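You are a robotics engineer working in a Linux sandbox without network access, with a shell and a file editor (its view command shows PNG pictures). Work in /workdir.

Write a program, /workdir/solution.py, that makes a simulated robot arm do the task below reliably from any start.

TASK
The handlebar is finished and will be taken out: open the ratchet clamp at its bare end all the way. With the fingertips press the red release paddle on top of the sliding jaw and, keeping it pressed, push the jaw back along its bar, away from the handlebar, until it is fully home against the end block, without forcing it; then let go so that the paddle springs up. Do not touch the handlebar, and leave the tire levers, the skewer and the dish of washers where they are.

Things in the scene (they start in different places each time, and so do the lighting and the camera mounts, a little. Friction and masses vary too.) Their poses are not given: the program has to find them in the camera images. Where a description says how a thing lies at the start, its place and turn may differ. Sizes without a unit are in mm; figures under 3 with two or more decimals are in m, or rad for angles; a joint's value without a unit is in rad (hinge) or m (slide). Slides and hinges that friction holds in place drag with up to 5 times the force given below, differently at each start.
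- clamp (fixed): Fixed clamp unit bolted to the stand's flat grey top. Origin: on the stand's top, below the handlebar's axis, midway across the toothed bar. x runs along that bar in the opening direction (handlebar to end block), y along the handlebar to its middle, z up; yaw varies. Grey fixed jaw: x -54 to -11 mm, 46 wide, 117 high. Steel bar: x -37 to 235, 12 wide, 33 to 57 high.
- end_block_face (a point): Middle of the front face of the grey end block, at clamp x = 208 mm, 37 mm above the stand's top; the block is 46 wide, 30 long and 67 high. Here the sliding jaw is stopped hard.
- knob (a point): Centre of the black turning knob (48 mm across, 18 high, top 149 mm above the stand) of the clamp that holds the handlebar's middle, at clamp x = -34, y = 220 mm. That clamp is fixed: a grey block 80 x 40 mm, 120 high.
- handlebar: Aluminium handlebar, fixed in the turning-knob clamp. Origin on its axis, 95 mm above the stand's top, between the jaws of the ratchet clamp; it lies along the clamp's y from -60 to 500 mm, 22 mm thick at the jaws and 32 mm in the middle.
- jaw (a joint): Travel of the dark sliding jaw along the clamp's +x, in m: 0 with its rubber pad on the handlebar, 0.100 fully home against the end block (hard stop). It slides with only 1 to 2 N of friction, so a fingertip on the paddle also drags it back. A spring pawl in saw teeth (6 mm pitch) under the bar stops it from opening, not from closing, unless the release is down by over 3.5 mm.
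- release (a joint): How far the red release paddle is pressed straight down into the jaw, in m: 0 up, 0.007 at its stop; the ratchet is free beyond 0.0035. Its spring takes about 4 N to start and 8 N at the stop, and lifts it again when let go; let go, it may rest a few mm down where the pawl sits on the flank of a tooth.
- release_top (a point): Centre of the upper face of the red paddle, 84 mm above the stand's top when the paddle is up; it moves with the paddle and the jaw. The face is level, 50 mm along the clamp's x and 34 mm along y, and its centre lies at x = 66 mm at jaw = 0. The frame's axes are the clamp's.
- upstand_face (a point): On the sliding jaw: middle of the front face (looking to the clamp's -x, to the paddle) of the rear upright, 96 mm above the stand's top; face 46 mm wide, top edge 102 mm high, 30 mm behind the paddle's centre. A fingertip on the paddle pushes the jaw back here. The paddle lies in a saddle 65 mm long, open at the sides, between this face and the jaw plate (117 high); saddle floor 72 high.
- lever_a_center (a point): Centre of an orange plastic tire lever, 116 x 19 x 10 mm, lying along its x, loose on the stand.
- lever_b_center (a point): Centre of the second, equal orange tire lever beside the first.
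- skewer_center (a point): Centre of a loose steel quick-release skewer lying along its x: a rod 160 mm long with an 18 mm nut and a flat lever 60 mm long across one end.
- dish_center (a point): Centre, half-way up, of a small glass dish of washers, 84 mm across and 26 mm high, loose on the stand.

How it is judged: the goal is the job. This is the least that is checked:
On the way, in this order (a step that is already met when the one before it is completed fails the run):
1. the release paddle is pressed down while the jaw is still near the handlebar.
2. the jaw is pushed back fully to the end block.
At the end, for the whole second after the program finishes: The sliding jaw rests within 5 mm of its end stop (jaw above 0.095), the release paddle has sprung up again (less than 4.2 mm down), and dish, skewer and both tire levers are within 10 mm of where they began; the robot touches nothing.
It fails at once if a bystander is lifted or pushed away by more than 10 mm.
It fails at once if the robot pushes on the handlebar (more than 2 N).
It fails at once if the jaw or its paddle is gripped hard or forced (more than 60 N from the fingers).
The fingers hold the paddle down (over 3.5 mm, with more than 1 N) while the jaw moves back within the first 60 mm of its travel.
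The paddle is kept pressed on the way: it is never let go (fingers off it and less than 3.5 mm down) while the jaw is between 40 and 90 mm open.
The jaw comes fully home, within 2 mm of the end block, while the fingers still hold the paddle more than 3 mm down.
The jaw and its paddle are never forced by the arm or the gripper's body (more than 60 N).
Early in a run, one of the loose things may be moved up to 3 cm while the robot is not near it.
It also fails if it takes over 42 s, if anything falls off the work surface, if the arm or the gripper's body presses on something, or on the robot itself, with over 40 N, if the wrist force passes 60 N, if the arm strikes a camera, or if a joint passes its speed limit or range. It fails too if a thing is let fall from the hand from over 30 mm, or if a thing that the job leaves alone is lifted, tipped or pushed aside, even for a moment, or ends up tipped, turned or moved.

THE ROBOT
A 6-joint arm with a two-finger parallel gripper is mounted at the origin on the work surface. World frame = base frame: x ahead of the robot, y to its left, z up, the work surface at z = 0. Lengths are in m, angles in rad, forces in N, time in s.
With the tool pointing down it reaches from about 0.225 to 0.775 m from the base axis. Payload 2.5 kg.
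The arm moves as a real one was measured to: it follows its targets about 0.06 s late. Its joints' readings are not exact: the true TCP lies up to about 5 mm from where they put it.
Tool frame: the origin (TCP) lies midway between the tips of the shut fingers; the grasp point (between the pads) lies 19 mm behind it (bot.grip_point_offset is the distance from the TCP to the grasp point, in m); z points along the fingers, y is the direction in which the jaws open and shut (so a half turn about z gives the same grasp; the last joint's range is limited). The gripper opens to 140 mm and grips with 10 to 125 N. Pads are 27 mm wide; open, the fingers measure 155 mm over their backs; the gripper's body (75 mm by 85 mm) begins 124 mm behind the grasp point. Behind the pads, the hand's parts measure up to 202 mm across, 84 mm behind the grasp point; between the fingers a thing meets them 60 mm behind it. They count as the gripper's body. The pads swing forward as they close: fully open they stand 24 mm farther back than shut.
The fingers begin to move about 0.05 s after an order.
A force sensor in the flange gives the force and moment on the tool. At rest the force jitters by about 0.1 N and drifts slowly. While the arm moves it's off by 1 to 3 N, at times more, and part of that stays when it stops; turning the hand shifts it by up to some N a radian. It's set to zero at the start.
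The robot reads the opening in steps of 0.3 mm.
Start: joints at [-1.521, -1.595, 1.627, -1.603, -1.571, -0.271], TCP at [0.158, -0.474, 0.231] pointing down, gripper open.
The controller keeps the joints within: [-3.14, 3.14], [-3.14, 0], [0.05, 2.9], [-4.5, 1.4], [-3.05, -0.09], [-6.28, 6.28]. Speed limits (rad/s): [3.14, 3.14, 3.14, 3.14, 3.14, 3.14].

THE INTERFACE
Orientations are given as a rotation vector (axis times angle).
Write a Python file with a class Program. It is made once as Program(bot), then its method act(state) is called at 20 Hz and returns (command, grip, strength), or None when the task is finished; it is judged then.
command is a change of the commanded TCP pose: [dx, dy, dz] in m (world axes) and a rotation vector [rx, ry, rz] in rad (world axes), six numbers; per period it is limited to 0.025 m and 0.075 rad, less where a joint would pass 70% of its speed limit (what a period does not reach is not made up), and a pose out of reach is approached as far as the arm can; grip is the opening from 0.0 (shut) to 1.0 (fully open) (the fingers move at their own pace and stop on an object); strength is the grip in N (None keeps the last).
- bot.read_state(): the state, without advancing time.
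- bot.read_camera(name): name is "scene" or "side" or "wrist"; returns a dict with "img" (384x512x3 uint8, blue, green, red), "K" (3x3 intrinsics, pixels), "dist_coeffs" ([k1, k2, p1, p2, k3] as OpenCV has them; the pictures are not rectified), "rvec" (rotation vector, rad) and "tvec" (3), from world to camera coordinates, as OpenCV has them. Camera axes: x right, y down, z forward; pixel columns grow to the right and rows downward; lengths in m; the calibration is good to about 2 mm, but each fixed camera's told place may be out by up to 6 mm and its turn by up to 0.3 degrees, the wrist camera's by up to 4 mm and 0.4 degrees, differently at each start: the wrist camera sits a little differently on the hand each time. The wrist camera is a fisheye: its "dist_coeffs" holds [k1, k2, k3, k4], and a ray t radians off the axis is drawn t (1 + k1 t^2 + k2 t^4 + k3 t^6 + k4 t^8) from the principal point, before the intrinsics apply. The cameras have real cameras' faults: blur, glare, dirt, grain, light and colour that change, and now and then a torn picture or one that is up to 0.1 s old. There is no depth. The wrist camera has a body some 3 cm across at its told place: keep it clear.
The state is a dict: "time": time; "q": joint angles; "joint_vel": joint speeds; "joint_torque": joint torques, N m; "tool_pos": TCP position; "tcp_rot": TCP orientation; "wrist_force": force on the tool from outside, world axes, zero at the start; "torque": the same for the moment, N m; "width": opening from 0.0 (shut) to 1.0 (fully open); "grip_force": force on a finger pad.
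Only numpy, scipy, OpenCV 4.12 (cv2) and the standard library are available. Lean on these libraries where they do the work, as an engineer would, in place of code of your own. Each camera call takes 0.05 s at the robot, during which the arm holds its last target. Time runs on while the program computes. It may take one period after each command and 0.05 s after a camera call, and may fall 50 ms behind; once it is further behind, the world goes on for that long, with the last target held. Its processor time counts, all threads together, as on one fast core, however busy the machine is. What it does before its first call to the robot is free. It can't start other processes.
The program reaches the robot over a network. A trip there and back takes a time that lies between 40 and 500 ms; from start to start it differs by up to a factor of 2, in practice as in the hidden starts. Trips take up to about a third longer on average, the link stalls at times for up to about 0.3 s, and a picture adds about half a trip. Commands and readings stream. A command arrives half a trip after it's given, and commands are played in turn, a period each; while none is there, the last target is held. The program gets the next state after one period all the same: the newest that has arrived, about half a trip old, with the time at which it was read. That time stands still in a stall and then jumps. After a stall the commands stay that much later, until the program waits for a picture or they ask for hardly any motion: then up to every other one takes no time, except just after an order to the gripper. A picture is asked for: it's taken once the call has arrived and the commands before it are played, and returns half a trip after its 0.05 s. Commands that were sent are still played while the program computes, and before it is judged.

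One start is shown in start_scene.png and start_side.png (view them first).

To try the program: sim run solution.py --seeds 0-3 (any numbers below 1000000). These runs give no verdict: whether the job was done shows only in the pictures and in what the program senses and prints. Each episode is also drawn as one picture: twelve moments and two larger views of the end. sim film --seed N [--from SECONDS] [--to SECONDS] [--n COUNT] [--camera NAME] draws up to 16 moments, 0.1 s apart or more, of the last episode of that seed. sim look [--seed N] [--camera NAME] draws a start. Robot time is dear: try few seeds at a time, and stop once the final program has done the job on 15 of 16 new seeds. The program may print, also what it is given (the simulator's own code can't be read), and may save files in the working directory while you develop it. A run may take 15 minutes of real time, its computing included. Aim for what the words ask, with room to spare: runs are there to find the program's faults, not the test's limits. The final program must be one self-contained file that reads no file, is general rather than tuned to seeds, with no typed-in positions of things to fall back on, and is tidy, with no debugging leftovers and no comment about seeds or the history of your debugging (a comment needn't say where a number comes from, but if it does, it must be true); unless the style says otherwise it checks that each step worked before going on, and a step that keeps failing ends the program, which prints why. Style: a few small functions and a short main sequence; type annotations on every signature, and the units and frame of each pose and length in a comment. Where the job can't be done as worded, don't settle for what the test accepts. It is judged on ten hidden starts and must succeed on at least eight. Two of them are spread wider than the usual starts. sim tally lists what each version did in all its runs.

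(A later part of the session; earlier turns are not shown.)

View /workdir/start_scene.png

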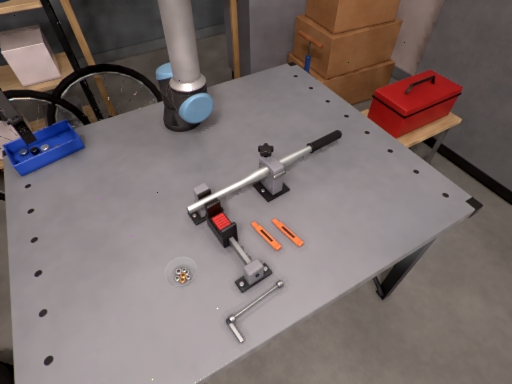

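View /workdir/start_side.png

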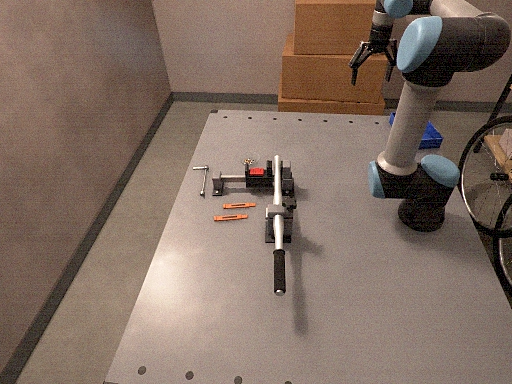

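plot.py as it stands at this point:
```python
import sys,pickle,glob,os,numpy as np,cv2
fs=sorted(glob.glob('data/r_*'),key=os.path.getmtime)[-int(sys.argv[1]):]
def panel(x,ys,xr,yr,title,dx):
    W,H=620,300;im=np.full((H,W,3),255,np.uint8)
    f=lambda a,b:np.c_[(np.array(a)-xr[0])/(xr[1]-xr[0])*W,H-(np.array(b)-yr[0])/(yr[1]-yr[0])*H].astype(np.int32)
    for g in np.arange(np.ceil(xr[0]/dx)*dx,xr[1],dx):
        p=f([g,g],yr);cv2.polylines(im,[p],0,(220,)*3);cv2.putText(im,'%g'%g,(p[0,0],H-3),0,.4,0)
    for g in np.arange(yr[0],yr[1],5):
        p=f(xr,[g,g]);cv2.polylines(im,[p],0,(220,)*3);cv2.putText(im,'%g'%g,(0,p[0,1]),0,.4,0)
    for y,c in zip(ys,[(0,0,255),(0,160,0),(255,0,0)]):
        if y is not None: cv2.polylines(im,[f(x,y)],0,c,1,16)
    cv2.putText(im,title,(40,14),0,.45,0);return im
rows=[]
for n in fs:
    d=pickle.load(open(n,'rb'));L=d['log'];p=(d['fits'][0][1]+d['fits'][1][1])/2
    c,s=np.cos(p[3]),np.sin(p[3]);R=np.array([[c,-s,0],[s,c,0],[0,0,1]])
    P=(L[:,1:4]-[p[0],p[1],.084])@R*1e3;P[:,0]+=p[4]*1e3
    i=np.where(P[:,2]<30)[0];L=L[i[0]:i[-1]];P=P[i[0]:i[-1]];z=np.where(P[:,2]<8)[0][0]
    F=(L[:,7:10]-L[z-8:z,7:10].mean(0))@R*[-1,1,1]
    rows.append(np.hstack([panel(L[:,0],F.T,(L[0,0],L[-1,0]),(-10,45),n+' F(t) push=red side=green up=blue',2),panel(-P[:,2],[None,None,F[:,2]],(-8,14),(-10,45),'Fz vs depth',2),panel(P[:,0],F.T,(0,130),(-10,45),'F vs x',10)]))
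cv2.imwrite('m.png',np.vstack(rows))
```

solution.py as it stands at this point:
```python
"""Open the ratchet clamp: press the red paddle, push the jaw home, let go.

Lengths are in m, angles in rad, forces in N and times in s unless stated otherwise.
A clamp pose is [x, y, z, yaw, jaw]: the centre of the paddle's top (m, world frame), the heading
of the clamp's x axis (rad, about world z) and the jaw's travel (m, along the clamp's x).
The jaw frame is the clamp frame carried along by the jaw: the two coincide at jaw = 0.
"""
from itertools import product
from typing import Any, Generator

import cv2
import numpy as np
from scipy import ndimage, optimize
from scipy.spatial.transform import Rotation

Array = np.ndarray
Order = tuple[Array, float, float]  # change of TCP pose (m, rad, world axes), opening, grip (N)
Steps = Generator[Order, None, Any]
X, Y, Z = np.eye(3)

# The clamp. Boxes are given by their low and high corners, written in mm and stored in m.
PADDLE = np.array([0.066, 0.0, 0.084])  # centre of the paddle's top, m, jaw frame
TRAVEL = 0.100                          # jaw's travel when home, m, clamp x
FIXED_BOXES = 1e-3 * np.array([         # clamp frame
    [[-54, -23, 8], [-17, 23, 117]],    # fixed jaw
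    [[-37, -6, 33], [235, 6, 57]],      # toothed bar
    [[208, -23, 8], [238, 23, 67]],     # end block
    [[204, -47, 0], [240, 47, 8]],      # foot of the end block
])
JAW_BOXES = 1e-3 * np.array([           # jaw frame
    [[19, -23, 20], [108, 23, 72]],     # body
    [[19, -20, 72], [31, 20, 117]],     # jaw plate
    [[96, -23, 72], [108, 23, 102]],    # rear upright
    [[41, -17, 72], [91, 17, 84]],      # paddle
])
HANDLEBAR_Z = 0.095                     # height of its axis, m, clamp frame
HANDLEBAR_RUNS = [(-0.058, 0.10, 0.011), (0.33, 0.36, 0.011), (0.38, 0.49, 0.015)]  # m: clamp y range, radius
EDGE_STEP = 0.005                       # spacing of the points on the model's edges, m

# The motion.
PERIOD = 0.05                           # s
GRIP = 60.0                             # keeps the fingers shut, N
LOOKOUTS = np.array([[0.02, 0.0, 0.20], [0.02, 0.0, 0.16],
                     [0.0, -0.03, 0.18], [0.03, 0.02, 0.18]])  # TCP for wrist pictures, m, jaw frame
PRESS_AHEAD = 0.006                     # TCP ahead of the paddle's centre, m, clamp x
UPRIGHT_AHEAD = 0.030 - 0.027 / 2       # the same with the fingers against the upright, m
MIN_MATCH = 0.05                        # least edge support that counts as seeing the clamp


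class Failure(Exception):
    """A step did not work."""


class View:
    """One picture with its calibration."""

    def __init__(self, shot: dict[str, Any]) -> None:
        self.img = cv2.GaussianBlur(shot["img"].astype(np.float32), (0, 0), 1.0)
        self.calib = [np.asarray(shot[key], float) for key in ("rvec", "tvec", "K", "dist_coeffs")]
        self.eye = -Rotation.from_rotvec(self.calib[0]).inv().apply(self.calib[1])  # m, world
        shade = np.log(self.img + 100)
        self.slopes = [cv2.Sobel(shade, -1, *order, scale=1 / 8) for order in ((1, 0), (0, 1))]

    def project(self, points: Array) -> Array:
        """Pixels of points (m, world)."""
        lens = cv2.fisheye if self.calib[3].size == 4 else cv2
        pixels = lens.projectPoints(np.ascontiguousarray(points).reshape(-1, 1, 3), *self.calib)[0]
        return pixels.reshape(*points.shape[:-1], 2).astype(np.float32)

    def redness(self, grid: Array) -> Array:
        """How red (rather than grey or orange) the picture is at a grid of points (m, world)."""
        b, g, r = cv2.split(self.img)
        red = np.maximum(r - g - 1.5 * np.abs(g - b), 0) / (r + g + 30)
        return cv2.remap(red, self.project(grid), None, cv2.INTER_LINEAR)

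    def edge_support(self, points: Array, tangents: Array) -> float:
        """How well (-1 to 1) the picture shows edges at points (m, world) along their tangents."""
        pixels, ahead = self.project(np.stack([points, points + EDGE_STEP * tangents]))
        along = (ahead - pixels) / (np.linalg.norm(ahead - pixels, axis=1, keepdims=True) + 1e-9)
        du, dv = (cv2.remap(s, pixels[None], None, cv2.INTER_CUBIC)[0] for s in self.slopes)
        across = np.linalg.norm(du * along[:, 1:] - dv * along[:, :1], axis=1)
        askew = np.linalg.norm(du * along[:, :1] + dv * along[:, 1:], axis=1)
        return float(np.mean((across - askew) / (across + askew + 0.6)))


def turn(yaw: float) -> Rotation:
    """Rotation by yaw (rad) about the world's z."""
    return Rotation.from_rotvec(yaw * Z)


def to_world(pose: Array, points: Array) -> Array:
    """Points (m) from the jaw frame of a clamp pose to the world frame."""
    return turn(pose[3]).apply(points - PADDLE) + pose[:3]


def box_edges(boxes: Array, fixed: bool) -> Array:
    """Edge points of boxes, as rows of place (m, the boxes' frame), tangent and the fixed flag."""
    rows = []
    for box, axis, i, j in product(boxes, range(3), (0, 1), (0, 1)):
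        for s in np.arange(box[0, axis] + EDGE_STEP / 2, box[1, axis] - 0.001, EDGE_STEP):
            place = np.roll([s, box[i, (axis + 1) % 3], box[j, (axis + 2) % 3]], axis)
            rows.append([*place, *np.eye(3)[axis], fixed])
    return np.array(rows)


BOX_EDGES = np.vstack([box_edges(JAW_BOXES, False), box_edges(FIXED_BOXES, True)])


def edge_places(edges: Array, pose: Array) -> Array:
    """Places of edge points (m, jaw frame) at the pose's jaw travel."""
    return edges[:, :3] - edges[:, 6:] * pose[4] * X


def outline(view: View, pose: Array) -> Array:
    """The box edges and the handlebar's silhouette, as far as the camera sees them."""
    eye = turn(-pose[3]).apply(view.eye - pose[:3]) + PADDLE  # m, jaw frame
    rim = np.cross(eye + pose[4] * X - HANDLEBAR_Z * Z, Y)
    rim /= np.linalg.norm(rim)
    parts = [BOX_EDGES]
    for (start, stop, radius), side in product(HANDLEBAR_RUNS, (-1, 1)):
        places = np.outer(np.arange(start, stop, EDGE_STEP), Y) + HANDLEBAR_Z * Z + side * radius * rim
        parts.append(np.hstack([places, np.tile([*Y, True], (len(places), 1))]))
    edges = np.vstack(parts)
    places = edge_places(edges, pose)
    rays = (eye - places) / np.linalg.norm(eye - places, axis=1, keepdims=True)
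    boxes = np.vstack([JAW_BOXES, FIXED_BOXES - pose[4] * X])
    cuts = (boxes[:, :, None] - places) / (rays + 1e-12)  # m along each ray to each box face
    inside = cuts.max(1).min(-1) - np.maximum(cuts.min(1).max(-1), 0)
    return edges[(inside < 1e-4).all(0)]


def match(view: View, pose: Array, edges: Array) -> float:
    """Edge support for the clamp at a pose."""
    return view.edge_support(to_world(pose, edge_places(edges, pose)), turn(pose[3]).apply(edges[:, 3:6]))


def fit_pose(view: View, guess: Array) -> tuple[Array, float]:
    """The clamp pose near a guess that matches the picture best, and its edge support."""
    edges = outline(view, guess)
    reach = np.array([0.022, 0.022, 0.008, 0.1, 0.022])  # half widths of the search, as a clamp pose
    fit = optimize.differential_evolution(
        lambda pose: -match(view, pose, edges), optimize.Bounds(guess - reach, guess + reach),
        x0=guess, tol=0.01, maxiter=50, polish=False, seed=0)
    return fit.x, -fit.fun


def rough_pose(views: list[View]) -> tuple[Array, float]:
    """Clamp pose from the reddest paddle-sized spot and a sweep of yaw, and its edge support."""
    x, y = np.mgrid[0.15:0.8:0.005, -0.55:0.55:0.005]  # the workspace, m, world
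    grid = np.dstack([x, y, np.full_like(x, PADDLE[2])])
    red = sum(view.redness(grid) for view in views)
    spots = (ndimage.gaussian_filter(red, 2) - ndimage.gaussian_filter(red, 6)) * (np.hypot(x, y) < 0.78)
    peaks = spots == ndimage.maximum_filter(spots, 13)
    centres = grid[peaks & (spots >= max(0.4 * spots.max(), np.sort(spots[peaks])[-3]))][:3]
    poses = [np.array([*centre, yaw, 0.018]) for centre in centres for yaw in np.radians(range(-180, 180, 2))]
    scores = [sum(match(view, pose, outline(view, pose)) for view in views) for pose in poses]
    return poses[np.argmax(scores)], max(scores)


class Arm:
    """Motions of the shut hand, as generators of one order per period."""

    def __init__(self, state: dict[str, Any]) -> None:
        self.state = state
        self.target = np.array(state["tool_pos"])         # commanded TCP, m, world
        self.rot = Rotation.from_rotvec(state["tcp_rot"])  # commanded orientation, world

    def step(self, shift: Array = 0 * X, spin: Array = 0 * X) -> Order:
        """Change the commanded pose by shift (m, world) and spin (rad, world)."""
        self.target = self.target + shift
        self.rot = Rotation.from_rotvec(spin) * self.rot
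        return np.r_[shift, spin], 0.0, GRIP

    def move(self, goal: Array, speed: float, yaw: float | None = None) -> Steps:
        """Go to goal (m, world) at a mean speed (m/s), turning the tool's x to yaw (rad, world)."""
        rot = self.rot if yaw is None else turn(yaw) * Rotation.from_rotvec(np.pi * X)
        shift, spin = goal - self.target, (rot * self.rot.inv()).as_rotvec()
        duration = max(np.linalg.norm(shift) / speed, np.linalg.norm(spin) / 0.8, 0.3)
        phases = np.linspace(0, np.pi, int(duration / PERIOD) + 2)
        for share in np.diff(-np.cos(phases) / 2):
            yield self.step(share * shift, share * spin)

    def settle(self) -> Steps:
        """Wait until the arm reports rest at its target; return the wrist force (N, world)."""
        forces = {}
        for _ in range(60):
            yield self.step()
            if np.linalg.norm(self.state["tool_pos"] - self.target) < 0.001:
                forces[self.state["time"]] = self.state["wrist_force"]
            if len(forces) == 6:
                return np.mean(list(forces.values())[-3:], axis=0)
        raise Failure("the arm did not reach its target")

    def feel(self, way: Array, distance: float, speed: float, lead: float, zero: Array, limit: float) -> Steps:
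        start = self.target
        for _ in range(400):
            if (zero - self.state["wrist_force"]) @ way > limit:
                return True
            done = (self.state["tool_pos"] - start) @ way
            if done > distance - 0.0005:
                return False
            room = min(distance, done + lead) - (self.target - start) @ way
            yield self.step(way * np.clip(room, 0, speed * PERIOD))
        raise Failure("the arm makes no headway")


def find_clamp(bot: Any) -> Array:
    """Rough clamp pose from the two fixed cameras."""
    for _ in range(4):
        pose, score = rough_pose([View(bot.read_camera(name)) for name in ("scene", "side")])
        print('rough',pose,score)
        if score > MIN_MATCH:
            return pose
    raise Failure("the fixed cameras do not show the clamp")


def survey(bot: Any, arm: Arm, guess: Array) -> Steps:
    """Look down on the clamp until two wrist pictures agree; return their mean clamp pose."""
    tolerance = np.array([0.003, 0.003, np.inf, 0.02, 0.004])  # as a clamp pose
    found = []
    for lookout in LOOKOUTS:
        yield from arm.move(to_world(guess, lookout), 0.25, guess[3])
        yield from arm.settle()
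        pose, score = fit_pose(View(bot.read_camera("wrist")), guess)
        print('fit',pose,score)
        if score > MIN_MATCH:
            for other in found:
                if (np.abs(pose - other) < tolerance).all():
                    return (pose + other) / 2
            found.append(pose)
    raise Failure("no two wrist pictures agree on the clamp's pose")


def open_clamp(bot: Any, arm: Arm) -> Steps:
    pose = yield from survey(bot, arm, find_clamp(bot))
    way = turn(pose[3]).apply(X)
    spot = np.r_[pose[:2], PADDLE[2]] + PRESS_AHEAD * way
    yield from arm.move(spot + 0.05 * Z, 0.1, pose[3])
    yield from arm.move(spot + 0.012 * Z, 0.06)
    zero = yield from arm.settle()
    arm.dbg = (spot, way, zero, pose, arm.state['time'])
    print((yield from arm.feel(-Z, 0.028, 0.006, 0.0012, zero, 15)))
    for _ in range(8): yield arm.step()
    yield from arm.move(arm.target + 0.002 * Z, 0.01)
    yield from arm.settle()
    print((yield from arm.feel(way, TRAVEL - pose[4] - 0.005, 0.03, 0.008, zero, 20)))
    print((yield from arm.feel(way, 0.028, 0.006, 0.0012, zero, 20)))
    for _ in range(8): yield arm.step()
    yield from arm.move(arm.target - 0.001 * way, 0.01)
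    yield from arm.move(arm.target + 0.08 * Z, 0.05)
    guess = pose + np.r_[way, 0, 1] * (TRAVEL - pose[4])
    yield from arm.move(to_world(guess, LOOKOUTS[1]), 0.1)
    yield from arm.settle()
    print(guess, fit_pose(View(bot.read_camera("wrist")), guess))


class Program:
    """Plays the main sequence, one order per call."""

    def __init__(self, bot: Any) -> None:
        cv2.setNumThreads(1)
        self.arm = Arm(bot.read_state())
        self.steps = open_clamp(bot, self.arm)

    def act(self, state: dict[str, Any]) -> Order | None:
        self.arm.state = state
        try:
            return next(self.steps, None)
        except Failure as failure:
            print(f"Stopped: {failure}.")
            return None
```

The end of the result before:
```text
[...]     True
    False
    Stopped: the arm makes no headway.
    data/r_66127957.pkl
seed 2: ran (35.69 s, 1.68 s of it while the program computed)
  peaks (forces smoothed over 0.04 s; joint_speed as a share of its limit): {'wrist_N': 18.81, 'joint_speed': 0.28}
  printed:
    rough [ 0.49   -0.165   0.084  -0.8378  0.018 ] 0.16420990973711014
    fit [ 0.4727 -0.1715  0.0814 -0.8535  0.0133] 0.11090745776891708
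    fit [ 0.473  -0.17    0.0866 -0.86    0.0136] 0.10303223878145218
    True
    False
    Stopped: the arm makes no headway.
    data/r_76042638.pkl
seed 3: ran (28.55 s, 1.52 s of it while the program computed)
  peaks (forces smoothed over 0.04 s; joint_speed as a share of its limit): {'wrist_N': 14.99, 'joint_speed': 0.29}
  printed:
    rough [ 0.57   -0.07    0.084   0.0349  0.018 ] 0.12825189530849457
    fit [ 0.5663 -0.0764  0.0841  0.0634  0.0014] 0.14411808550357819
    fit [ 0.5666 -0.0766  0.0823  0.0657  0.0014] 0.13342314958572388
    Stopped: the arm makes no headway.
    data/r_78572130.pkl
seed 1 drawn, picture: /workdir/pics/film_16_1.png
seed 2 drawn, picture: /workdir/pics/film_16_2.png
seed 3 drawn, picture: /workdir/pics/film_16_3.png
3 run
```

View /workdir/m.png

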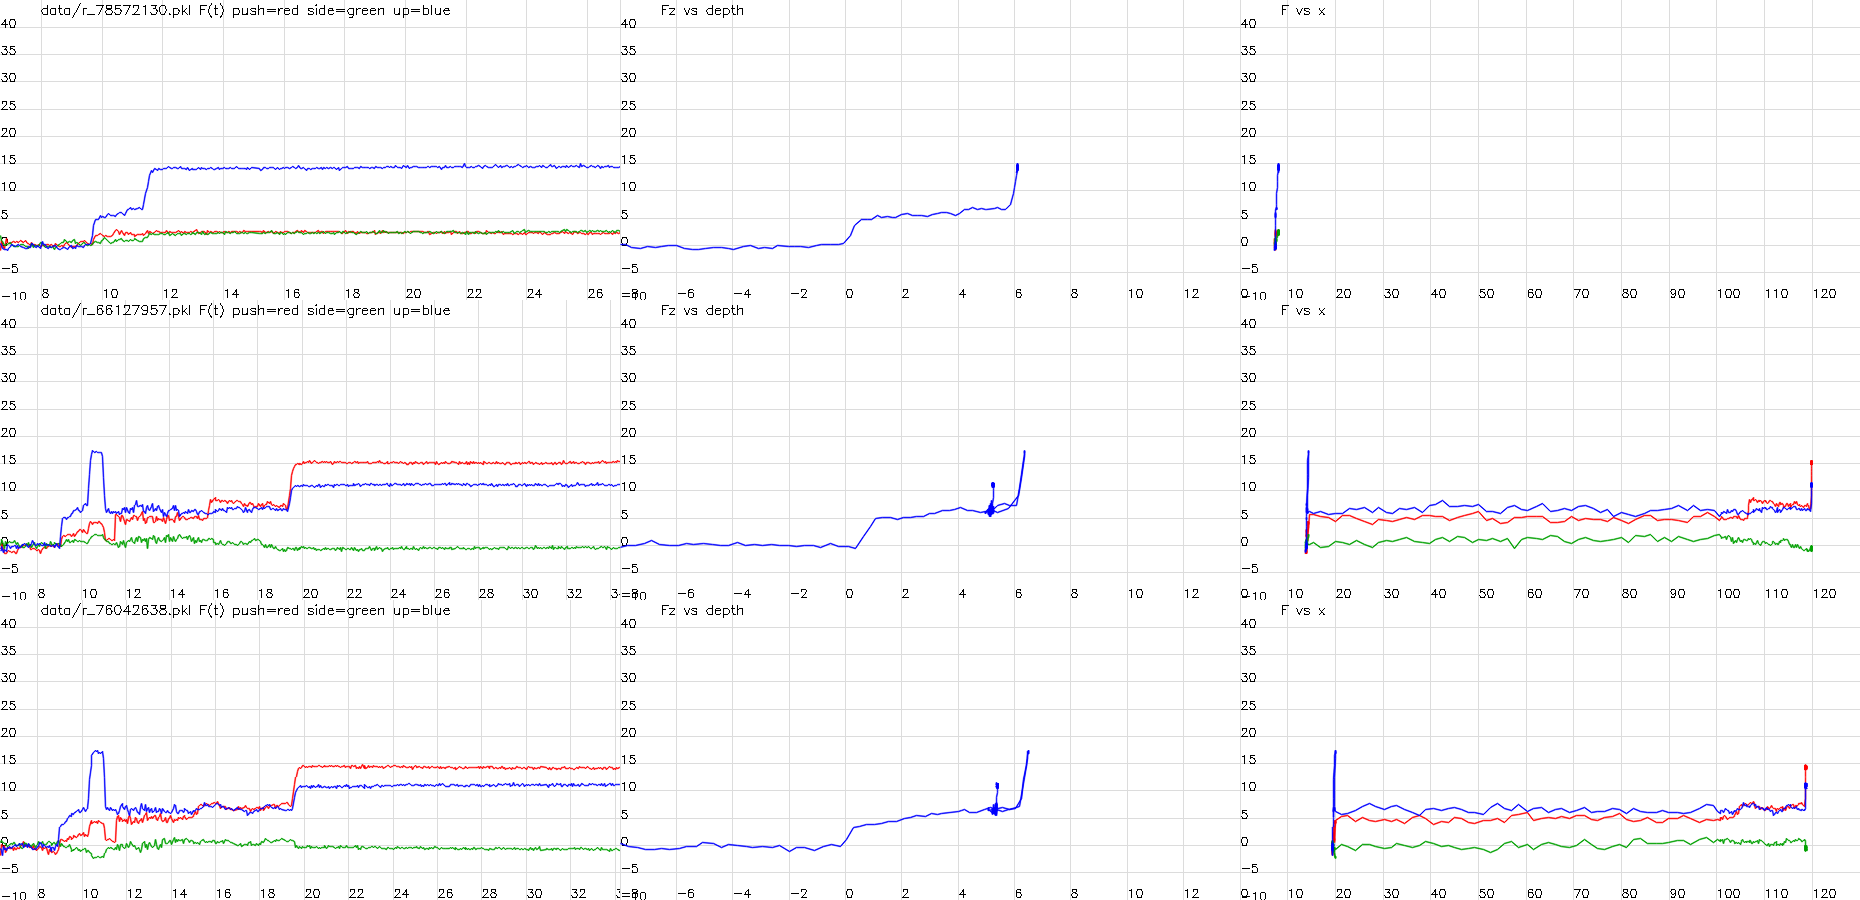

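```bash
cd /workdir; python3 - <<'E'
s=open('solution.py').read()
a=s.index('    def settle');b=s.index('def find_clamp')
s=s[:a]+'''    def settle(self) -> Steps:
        """Wait until the arm reports rest near its target; return the wrist force (N, world)."""
        readings = {}
        for _ in range(60):
            yield self.step()
            readings[self.state["time"]] = np.r_[self.position, self.state["wrist_force"]]
            last = np.array(list(readings.values())[-5:])
            still = len(last) == 5 and np.ptp(last[:, :3], axis=0).max() < 0.0005
            if still and np.linalg.norm(self.position - self.target) < 0.005:
                return last[-3:, 3:].mean(0)
        raise Failure("the arm did not reach its target")

    def feel(self, way: Array, distance: float, limit: float, pace: tuple[float, float] = CREEP) -> Steps:
        """Go up to distance (m) along way (unit, world); return whether a load over limit (N) ended it.

        The arm is springy, so bounding the target's lead over the reported position bounds
        the force of a contact, however late the readings arrive.
        """
        speed, lead = pace
        while distance > 1e-6:
            if (self.zero - self.state["wrist_force"]) @ way > limit:
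                return True
            room = lead - (self.target - self.position) @ way
            stride = min(distance, np.clip(room, LEAST_SPEED * PERIOD, speed * PERIOD))
            distance -= stride
            yield self.step(stride * way)
        return False

    def ease_off(self, way: Array) -> Steps:
        """Take the load off a hard stop that was met along way (unit, world)."""
        lead = (self.target - self.position) @ way
        yield from self.move(self.target - (lead + 0.0002) * way, 0.01)


'''+s[b:]
a=s.index('def open_clamp');b=s.index('class Program')
s=s[:a]+'''def press(arm: Arm, pose: Array) -> Steps:
    """Hold the paddle just short of its stop; return the TCP's height at the stop (m, world)."""
    spot = np.r_[pose[:2], PADDLE[2]] + PRESS_AHEAD * turn(pose[3]).apply(X)  # m, world
    yield from arm.move(spot + CLEAR * Z, 0.1, pose[3])
    yield from arm.move(spot + 0.026 * Z, 0.08)
    arm.zero = yield from arm.settle()
    if (yield from arm.feel(-Z, 0.018, PRESS_LIMIT, SLIDE)):
        raise Failure("the fingers met something above the paddle")
    if not (yield from arm.feel(-Z, 0.024, PRESS_LIMIT)):
        raise Failure("the fingers did not find the paddle's stop")
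    bottom = arm.position[2]
    yield from arm.ease_off(-Z)
    spring = ((yield from arm.settle()) - arm.zero)[2]
    if not TOUCH < spring < PRESS_LIMIT:
        raise Failure(f"the fingers feel {spring:.1f} N, which is not the paddle's spring")
    return bottom


def push_home(arm: Arm, pose: Array) -> Steps:
    """With the paddle held, push until fingers, upright and end block bear on one another."""
    way = turn(pose[3]).apply(X)
    home = pose[:3] + (TRAVEL - pose[4] + UPRIGHT_AHEAD) * way  # TCP with the jaw home, m, world
    blocked = yield from arm.feel(way, 0.008, PUSH_LIMIT)       # gently over the first tooth
    if not blocked:
        blocked = yield from arm.feel(way, (home - arm.target) @ way - HOME_MARGIN, PUSH_LIMIT, SLIDE)
    if not blocked:
        blocked = yield from arm.feel(way, (home - arm.target) @ way + 2 * HOME_MARGIN, PUSH_LIMIT)
    if not blocked:
        raise Failure("the end stop was not felt")
    short = (home - arm.position) @ way
    if short > HOME_MARGIN:
        raise Failure(f"the jaw is blocked {1e3 * short:.0f} mm short of the end block")
    if ((yield from arm.settle()) - arm.zero)[2] < TOUCH:
        raise Failure("the fingers have lost the paddle")


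def let_go(arm: Arm, pose: Array, bottom: float) -> Steps:
    """Rise off the paddle and check that it followed from its stop (TCP height bottom, m, world)."""
    yield from arm.ease_off(turn(pose[3]).apply(X))
    yield from arm.feel(Z, 0.010, -TOUCH)
    rise = arm.position[2] - bottom
    if rise < MIN_RISE:
        raise Failure(f"the paddle came up only {1e3 * rise:.1f} mm")


def withdraw(arm: Arm, pose: Array) -> Steps:
    """Lift the fingers out of the saddle; return the clamp pose expected after the push."""
    way = turn(pose[3]).apply(X)
    pushed = np.clip((arm.position - pose[:3]) @ way - PRESS_AHEAD, 0, TRAVEL - pose[4])  # m
    yield from arm.move(np.r_[arm.position[:2], max(arm.position[2], PADDLE[2] + 0.006)], 0.03)
    yield from arm.move(np.r_[arm.target[:2], PADDLE[2] + CLEAR] - 0.01 * way, 0.1)
    return pose + pushed * np.r_[way, 0, 1]


def open_clamp(bot: Any, arm: Arm) -> Steps:
    """The main sequence."""
    pose = yield from survey(bot, arm, find_clamp(bot))
    for _ in range(2):
        problem = None
        try:
            bottom = yield from press(arm, pose)
            yield from push_home(arm, pose)
            yield from let_go(arm, pose, bottom)
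        except Failure as failure:
            problem = str(failure)
        expected = yield from withdraw(arm, pose)
        pose = yield from survey(bot, arm, expected)
        if problem is None and pose[4] > TRAVEL - 0.005:
            print(f"The clamp is open: the jaw is seen at {1e3 * pose[4]:.1f} mm.")
            return
        print(f"Attempt failed: {problem or 'the jaw is not home'} (jaw seen at {1e3 * pose[4]:.1f} mm).")
    raise Failure("both attempts to open the clamp failed")


'''+s[b:]
s=s.replace("        print('rough',pose,score)\n","").replace("        print('fit',pose,score)\n","")
s=s.replace('''        self.target = np.array(state["tool_pos"])         # commanded TCP, m, world
        self.rot = Rotation.from_rotvec(state["tcp_rot"])  # commanded orientation, world
''','''        self.target = self.position                        # commanded TCP, m, world
        self.rot = Rotation.from_rotvec(state["tcp_rot"])  # commanded orientation, world
        self.zero = np.zeros(3)                            # wrist force out of contact, N, world

    @property
    def position(self) -> Array:
        """The TCP as last reported (m, world)."""
        return np.array(self.state["tool_pos"])
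''')
s=s.replace('''MIN_MATCH = 0.05                        # least edge support that counts as seeing the clamp
''','''CLEAR = 0.060                           # TCP above the paddle that clears the jaws, m
HOME_MARGIN = 0.010                     # uncertainty of where the end stop is felt, m, clamp x
MIN_RISE = 0.003                        # least rise of the paddle from its stop, m
CREEP = (0.008, 0.0015)                 # pace where contact is due: speed (m/s), lead (m)
SLIDE = (0.025, 0.004)                  # pace where none is due
LEAST_SPEED = 0.0006                    # builds up the load against a stop, m/s
TOUCH = 2.0                             # less than the paddle's spring ever gives, N
PRESS_LIMIT = 13.0                      # more than the paddle's spring ever gives, N
PUSH_LIMIT = 17.0                       # more than the jaw's friction, N
''').replace('''model's edges, m
''','''model's edges, m
MIN_MATCH = 0.04                        # least edge support that counts as seeing the clamp
''')
open('solution.py','w').write(s)
w=open('wrap.txt').read()
w=w.replace("_fits.append((g,*r));","_fits.append((g,*r));print('fit',r[0],round(r[1],3));")
w=w.replace("class Program(_P)","_rp=rough_pose\ndef rough_pose(v):\n    r=_rp(v);print('rough',r[0],round(r[1],3));return r\nclass Program(_P)")
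open('wrap.txt','w').write(w)
E
cat solution.py wrap.txt > dbg.py; sim run dbg.py --seeds 3-6; python3 plot.py 4
```

View /workdir/m.png

```text
seed 3: ran (27.49 s, 2.66 s of it while the program computed)
  peaks (forces smoothed over 0.04 s; joint_speed as a share of its limit): {'wrist_N': 23.4, 'joint_speed': 0.29}
  printed:
    rough [ 0.57   -0.07    0.084   0.0349  0.018 ] 0.128
    fit [ 0.5666 -0.0763  0.084   0.0639  0.0016] 0.144
    fit [ 0.5665 -0.0767  0.0822  0.0664  0.001 ] 0.134
    fit [ 0.6651 -0.0704  0.0858  0.0604  0.1013] 0.117
    fit [ 0.6643 -0.0702  0.0832  0.0634  0.1006] 0.121
    The clamp is open: the jaw is seen at 100.9 mm.
    data/r_78572130.pkl
seed 4: ran (24.92 s, 2.68 s of it while the program computed)
  peaks (forces smoothed over 0.04 s; joint_speed as a share of its limit): {'wrist_N': 23.86, 'joint_speed': 0.3}
  printed:
    rough [ 0.555 -0.05   0.084 -0.384  0.018] 0.12
    fit [ 0.5595 -0.0625  0.0822 -0.3814  0.0153] 0.151
    fit [ 0.559  -0.0621  0.0816 -0.3807  0.0144] 0.141
    fit [ 0.6371 -0.0942  0.08   -0.3824  0.1006] 0.138
    fit [ 0.6378 -0.0942  0.0801 -0.3845  0.1024] 0.134
    The clamp is open: the jaw is seen at 101.5 mm.
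    data/r_80847312.pkl
seed 5: ran (29.94 s, 2.83 s of it while the program computed)
  peaks (forces smoothed over 0.04 s; joint_speed as a share of its limit): {'wrist_N': 23.07, 'joint_speed': 0.34}
  printed:
    rough [ 0.56    0.135   0.084  -0.3491  0.018 ] 0.121
    fit [ 0.5669  0.1272  0.0849 -0.3138  0.0006] 0.129
    fit [ 0.5655  0.1285  0.0862 -0.3161 -0.0004] 0.133
    fit [ 0.6602  0.0975  0.0822 -0.3126  0.0988] 0.116
    fit [ 0.6598  0.0978  0.0868 -0.3169  0.0971] 0.115
    The clamp is open: the jaw is seen at 97.9 mm.
    data/r_65773688.pkl
seed 6: ran (29.64 s, 3.42 s of it while the program computed)
  peaks (forces smoothed over 0.04 s; joint_speed as a share of its limit): {'wrist_N': 23.08, 'joint_speed': 0.3}
  printed:
    rough [ 0.555  -0.045   0.084  -0.4189  0.018 ] 0.122
    fit [ 0.5518 -0.0555  0.0898 -0.4308  0.0246] 0.115
    fit [ 0.5515 -0.0556  0.0869 -0.4267  0.024 ] 0.109
    fit [ 0.6188 -0.0866  0.0886 -0.4271  0.0973] 0.082
    fit [ 0.6194 -0.0866  0.0849 -0.4296  0.1013] 0.085
    The clamp is open: the jaw is seen at 99.3 mm.
    data/r_75840545.pkl
seed 3 drawn, picture: /workdir/pics/film_20_3.png
seed 4 drawn, picture: /workdir/pics/film_20_4.png
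seed 5 drawn, picture: /workdir/pics/film_20_5.png
seed 6 drawn, picture: /workdir/pics/film_20_6.png
4 run
```

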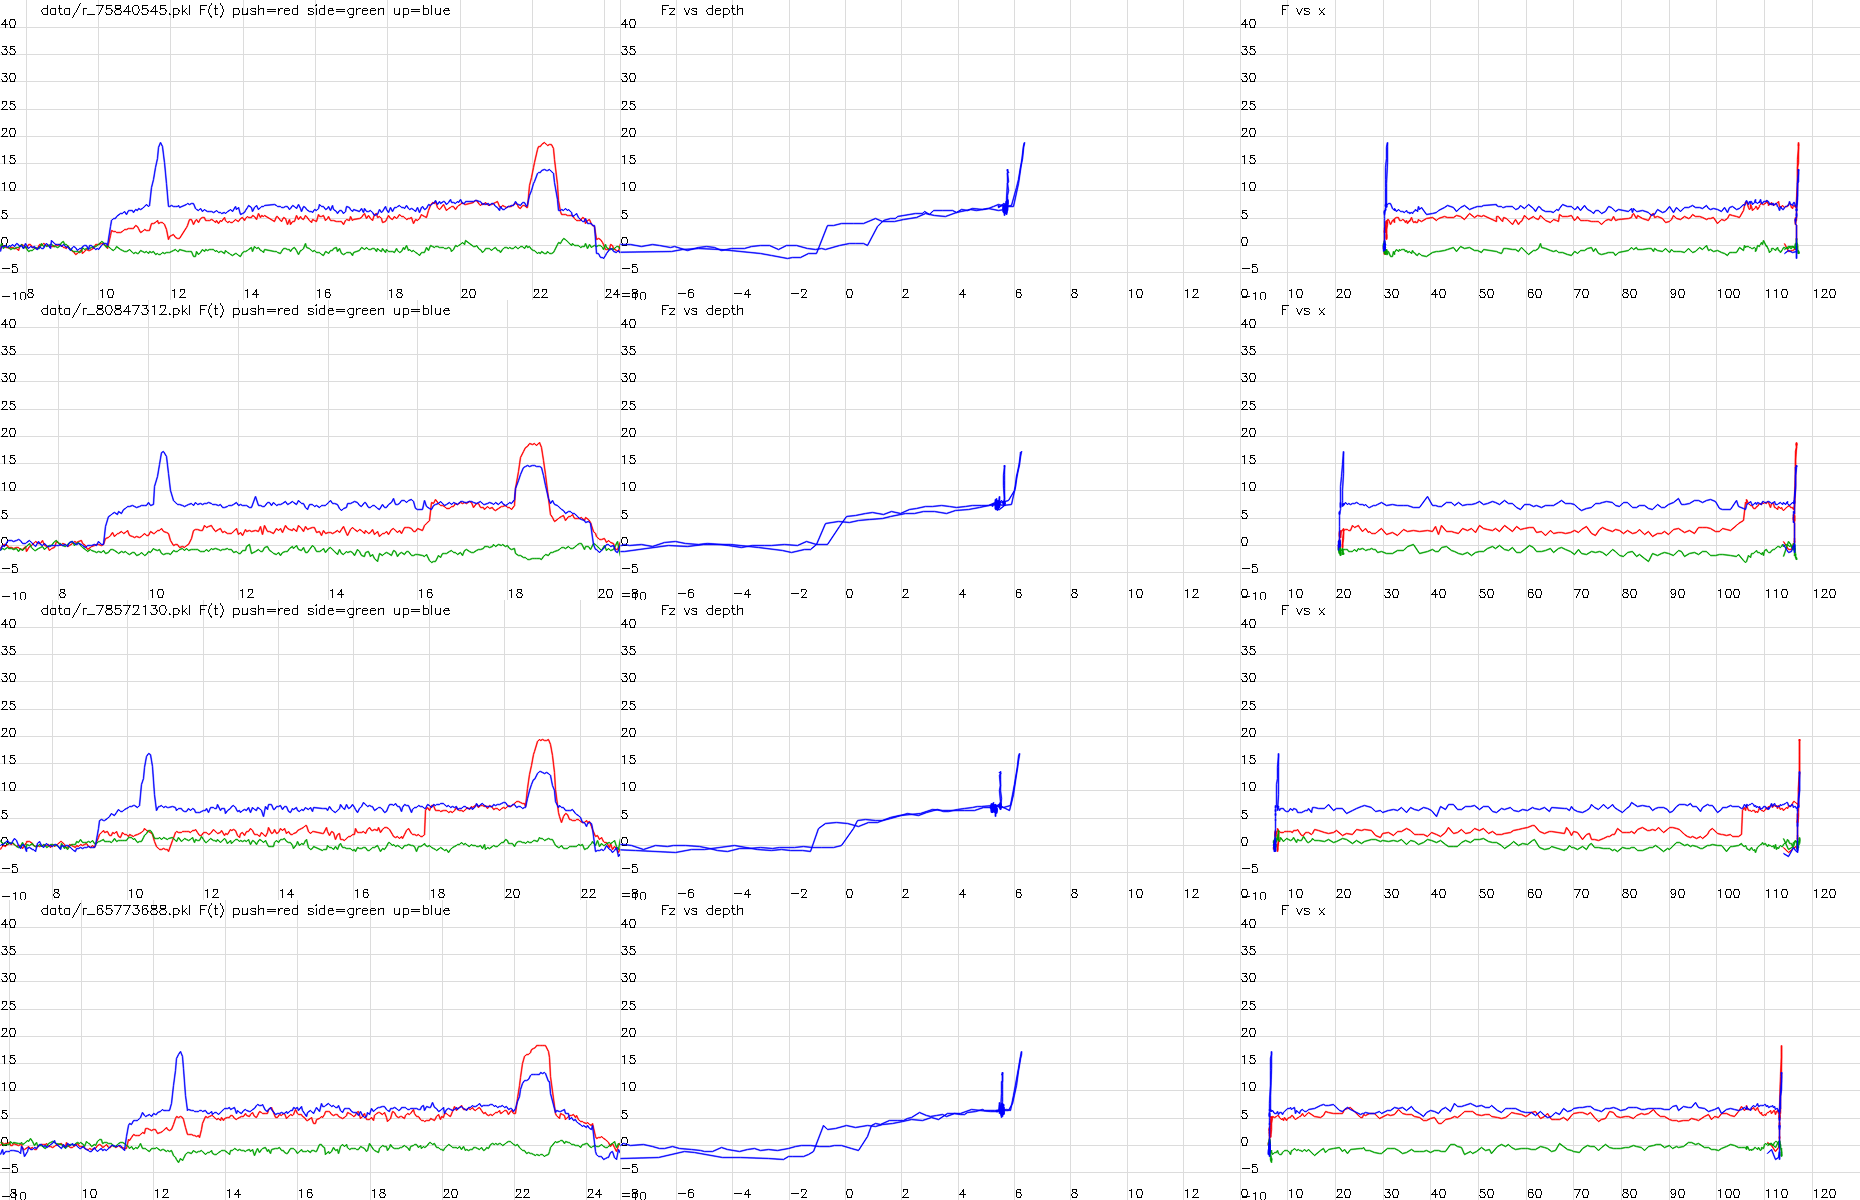

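View /workdir/pics/film_20_5.png

```bash
cd /workdir; sed -n '155,330p' solution.py
```

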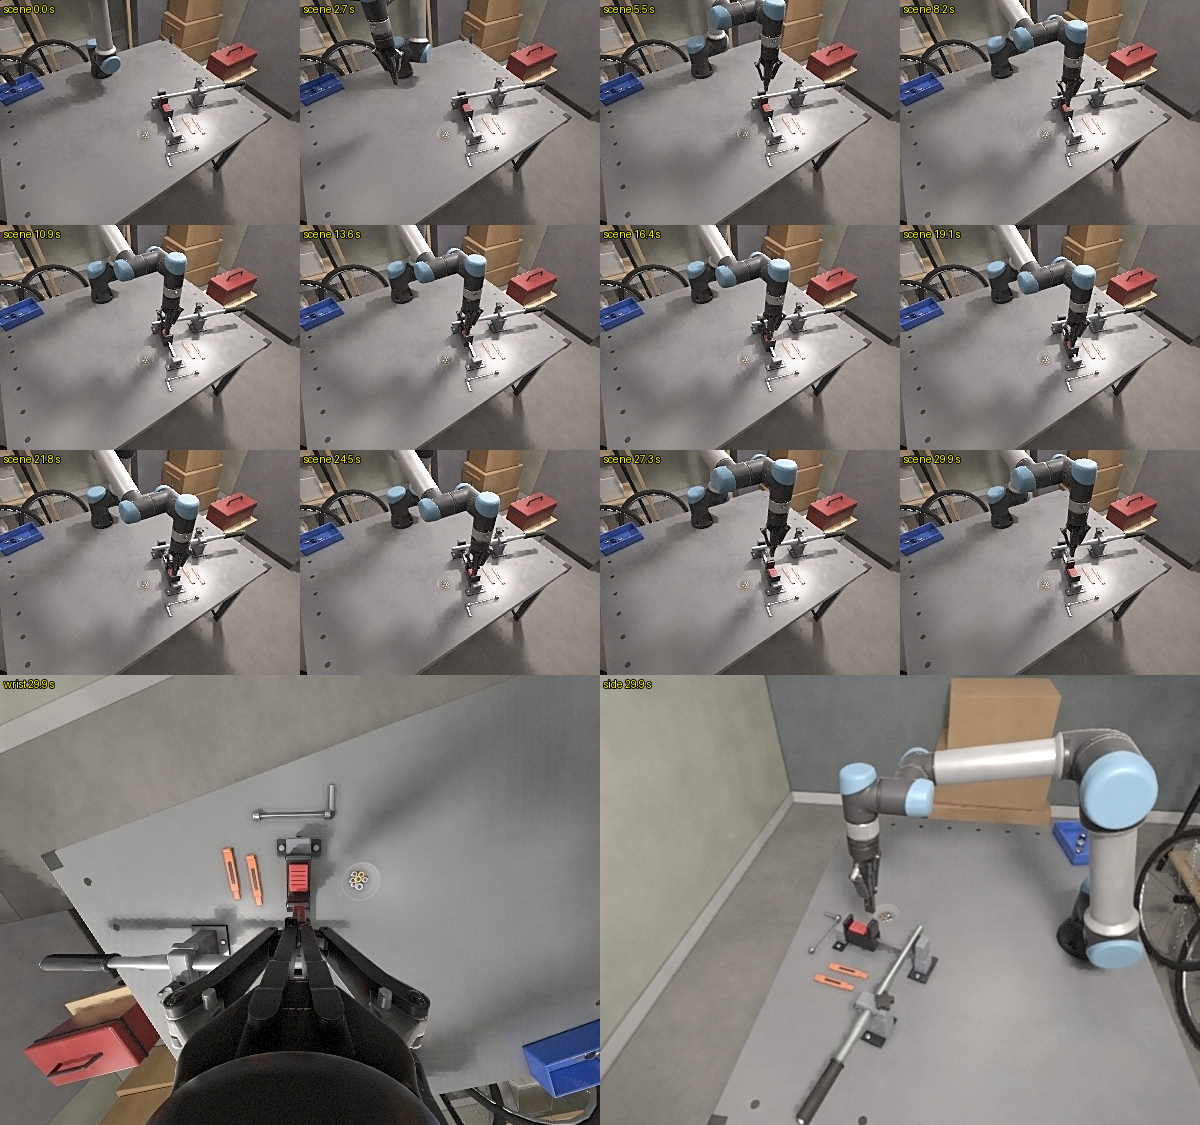

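```text

def rough_pose(views: list[View]) -> tuple[Array, float]:
    """Clamp pose from the reddest paddle-sized spot and a sweep of yaw, and its edge support."""
    x, y = np.mgrid[0.15:0.8:0.005, -0.55:0.55:0.005]  # the workspace, m, world
    grid = np.dstack([x, y, np.full_like(x, PADDLE[2])])
    red = sum(view.redness(grid) for view in views)
    spots = (ndimage.gaussian_filter(red, 2) - ndimage.gaussian_filter(red, 6)) * (np.hypot(x, y) < 0.78)
    peaks = spots == ndimage.maximum_filter(spots, 13)
    centres = grid[peaks & (spots >= max(0.4 * spots.max(), np.sort(spots[peaks])[-3]))][:3]
    poses = [np.array([*centre, yaw, 0.018]) for centre in centres for yaw in np.radians(range(-180, 180, 2))]
    scores = [sum(match(view, pose, outline(view, pose)) for view in views) for pose in poses]
    return poses[np.argmax(scores)], max(scores)


class Arm:
    """Motions of the shut hand, as generators of one order per period."""

    def __init__(self, state: dict[str, Any]) -> None:
        self.state = state
        self.target = self.position                        # commanded TCP, m, world
        self.rot = Rotation.from_rotvec(state["tcp_rot"])  # commanded orientation, world
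        self.zero = np.zeros(3)                            # wrist force out of contact, N, world

    @property
    def position(self) -> Array:
        """The TCP as last reported (m, world)."""
        return np.array(self.state["tool_pos"])

    def step(self, shift: Array = 0 * X, spin: Array = 0 * X) -> Order:
        """Change the commanded pose by shift (m, world) and spin (rad, world)."""
        self.target = self.target + shift
        self.rot = Rotation.from_rotvec(spin) * self.rot
        return np.r_[shift, spin], 0.0, GRIP

    def move(self, goal: Array, speed: float, yaw: float | None = None) -> Steps:
        """Go to goal (m, world) at a mean speed (m/s), turning the tool's x to yaw (rad, world)."""
        rot = self.rot if yaw is None else turn(yaw) * Rotation.from_rotvec(np.pi * X)
        shift, spin = goal - self.target, (rot * self.rot.inv()).as_rotvec()
        duration = max(np.linalg.norm(shift) / speed, np.linalg.norm(spin) / 0.8, 0.3)
        phases = np.linspace(0, np.pi, int(duration / PERIOD) + 2)
        for share in np.diff(-np.cos(phases) / 2):
            yield self.step(share * shift, share * spin)

    def settle(self) -> Steps:
        """Wait until the arm reports rest near its target; return the wrist force (N, world)."""
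        readings = {}
        for _ in range(60):
            yield self.step()
            readings[self.state["time"]] = np.r_[self.position, self.state["wrist_force"]]
            last = np.array(list(readings.values())[-5:])
            still = len(last) == 5 and np.ptp(last[:, :3], axis=0).max() < 0.0005
            if still and np.linalg.norm(self.position - self.target) < 0.005:
                return last[-3:, 3:].mean(0)
        raise Failure("the arm did not reach its target")

    def feel(self, way: Array, distance: float, limit: float, pace: tuple[float, float] = CREEP) -> Steps:
        """Go up to distance (m) along way (unit, world); return whether a load over limit (N) ended it.

        The arm is springy, so bounding the target's lead over the reported position bounds
        the force of a contact, however late the readings arrive.
        """
        speed, lead = pace
        while distance > 1e-6:
            if (self.zero - self.state["wrist_force"]) @ way > limit:
                return True
            room = lead - (self.target - self.position) @ way
            stride = min(distance, np.clip(room, LEAST_SPEED * PERIOD, speed * PERIOD))
            distance -= stride
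            yield self.step(stride * way)
        return False

    def ease_off(self, way: Array) -> Steps:
        """Take the load off a hard stop that was met along way (unit, world)."""
        lead = (self.target - self.position) @ way
        yield from self.move(self.target - (lead + 0.0002) * way, 0.01)


def find_clamp(bot: Any) -> Array:
    """Rough clamp pose from the two fixed cameras."""
    for _ in range(4):
        pose, score = rough_pose([View(bot.read_camera(name)) for name in ("scene", "side")])
        if score > MIN_MATCH:
            return pose
    raise Failure("the fixed cameras do not show the clamp")


def survey(bot: Any, arm: Arm, guess: Array) -> Steps:
    """Look down on the clamp until two wrist pictures agree; return their mean clamp pose."""
    tolerance = np.array([0.003, 0.003, np.inf, 0.02, 0.004])  # as a clamp pose
    found = []
    for lookout in LOOKOUTS:
        yield from arm.move(to_world(guess, lookout), 0.25, guess[3])
        yield from arm.settle()
        pose, score = fit_pose(View(bot.read_camera("wrist")), guess)
        if score > MIN_MATCH:
            for other in found:
                if (np.abs(pose - other) < tolerance).all():
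                    return (pose + other) / 2
            found.append(pose)
    raise Failure("no two wrist pictures agree on the clamp's pose")


def press(arm: Arm, pose: Array) -> Steps:
    """Hold the paddle just short of its stop; return the TCP's height at the stop (m, world)."""
    spot = np.r_[pose[:2], PADDLE[2]] + PRESS_AHEAD * turn(pose[3]).apply(X)  # m, world
    yield from arm.move(spot + CLEAR * Z, 0.1, pose[3])
    yield from arm.move(spot + 0.026 * Z, 0.08)
    arm.zero = yield from arm.settle()
    if (yield from arm.feel(-Z, 0.018, PRESS_LIMIT, SLIDE)):
        raise Failure("the fingers met something above the paddle")
    if not (yield from arm.feel(-Z, 0.024, PRESS_LIMIT)):
        raise Failure("the fingers did not find the paddle's stop")
    bottom = arm.position[2]
    yield from arm.ease_off(-Z)
    spring = ((yield from arm.settle()) - arm.zero)[2]
    if not TOUCH < spring < PRESS_LIMIT:
        raise Failure(f"the fingers feel {spring:.1f} N, which is not the paddle's spring")
    return bottom


def push_home(arm: Arm, pose: Array) -> Steps:
    """With the paddle held, push until fingers, upright and end block bear on one another."""
    way = turn(pose[3]).apply(X)
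    home = pose[:3] + (TRAVEL - pose[4] + UPRIGHT_AHEAD) * way  # TCP with the jaw home, m, world
    blocked = yield from arm.feel(way, 0.008, PUSH_LIMIT)       # gently over the first tooth
    if not blocked:
        blocked = yield from arm.feel(way, (home - arm.target) @ way - HOME_MARGIN, PUSH_LIMIT, SLIDE)
    if not blocked:
        blocked = yield from arm.feel(way, (home - arm.target) @ way + 2 * HOME_MARGIN, PUSH_LIMIT)
    if not blocked:
        raise Failure("the end stop was not felt")
    short = (home - arm.position) @ way
    if short > HOME_MARGIN:
        raise Failure(f"the jaw is blocked {1e3 * short:.0f} mm short of the end block")
    if ((yield from arm.settle()) - arm.zero)[2] < TOUCH:
        raise Failure("the fingers have lost the paddle")


def let_go(arm: Arm, pose: Array, bottom: float) -> Steps:
    """Rise off the paddle and check that it followed from its stop (TCP height bottom, m, world)."""
    yield from arm.ease_off(turn(pose[3]).apply(X))
    yield from arm.feel(Z, 0.010, -TOUCH)
    rise = arm.position[2] - bottom
    if rise < MIN_RISE:
        raise Failure(f"the paddle came up only {1e3 * rise:.1f} mm")


def withdraw(arm: Arm, pose: Array) -> Steps:
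    """Lift the fingers out of the saddle; return the clamp pose expected after the push."""
    way = turn(pose[3]).apply(X)
    pushed = np.clip((arm.position - pose[:3]) @ way - PRESS_AHEAD, 0, TRAVEL - pose[4])  # m
    yield from arm.move(np.r_[arm.position[:2], max(arm.position[2], PADDLE[2] + 0.006)], 0.03)
    yield from arm.move(np.r_[arm.target[:2], PADDLE[2] + CLEAR] - 0.01 * way, 0.1)
    return pose + pushed * np.r_[way, 0, 1]


def open_clamp(bot: Any, arm: Arm) -> Steps:
    """The main sequence."""
    pose = yield from survey(bot, arm, find_clamp(bot))
    for _ in range(2):
        problem = None
        try:
            bottom = yield from press(arm, pose)
            yield from push_home(arm, pose)
            yield from let_go(arm, pose, bottom)
        except Failure as failure:
            problem = str(failure)
        expected = yield from withdraw(arm, pose)
        pose = yield from survey(bot, arm, expected)
        if problem is None and pose[4] > TRAVEL - 0.005:
            print(f"The clamp is open: the jaw is seen at {1e3 * pose[4]:.1f} mm.")
            return
        print(f"Attempt failed: {problem or 'the jaw is not home'} (jaw seen at {1e3 * pose[4]:.1f} mm).")
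    raise Failure("both attempts to open the clamp failed")
```

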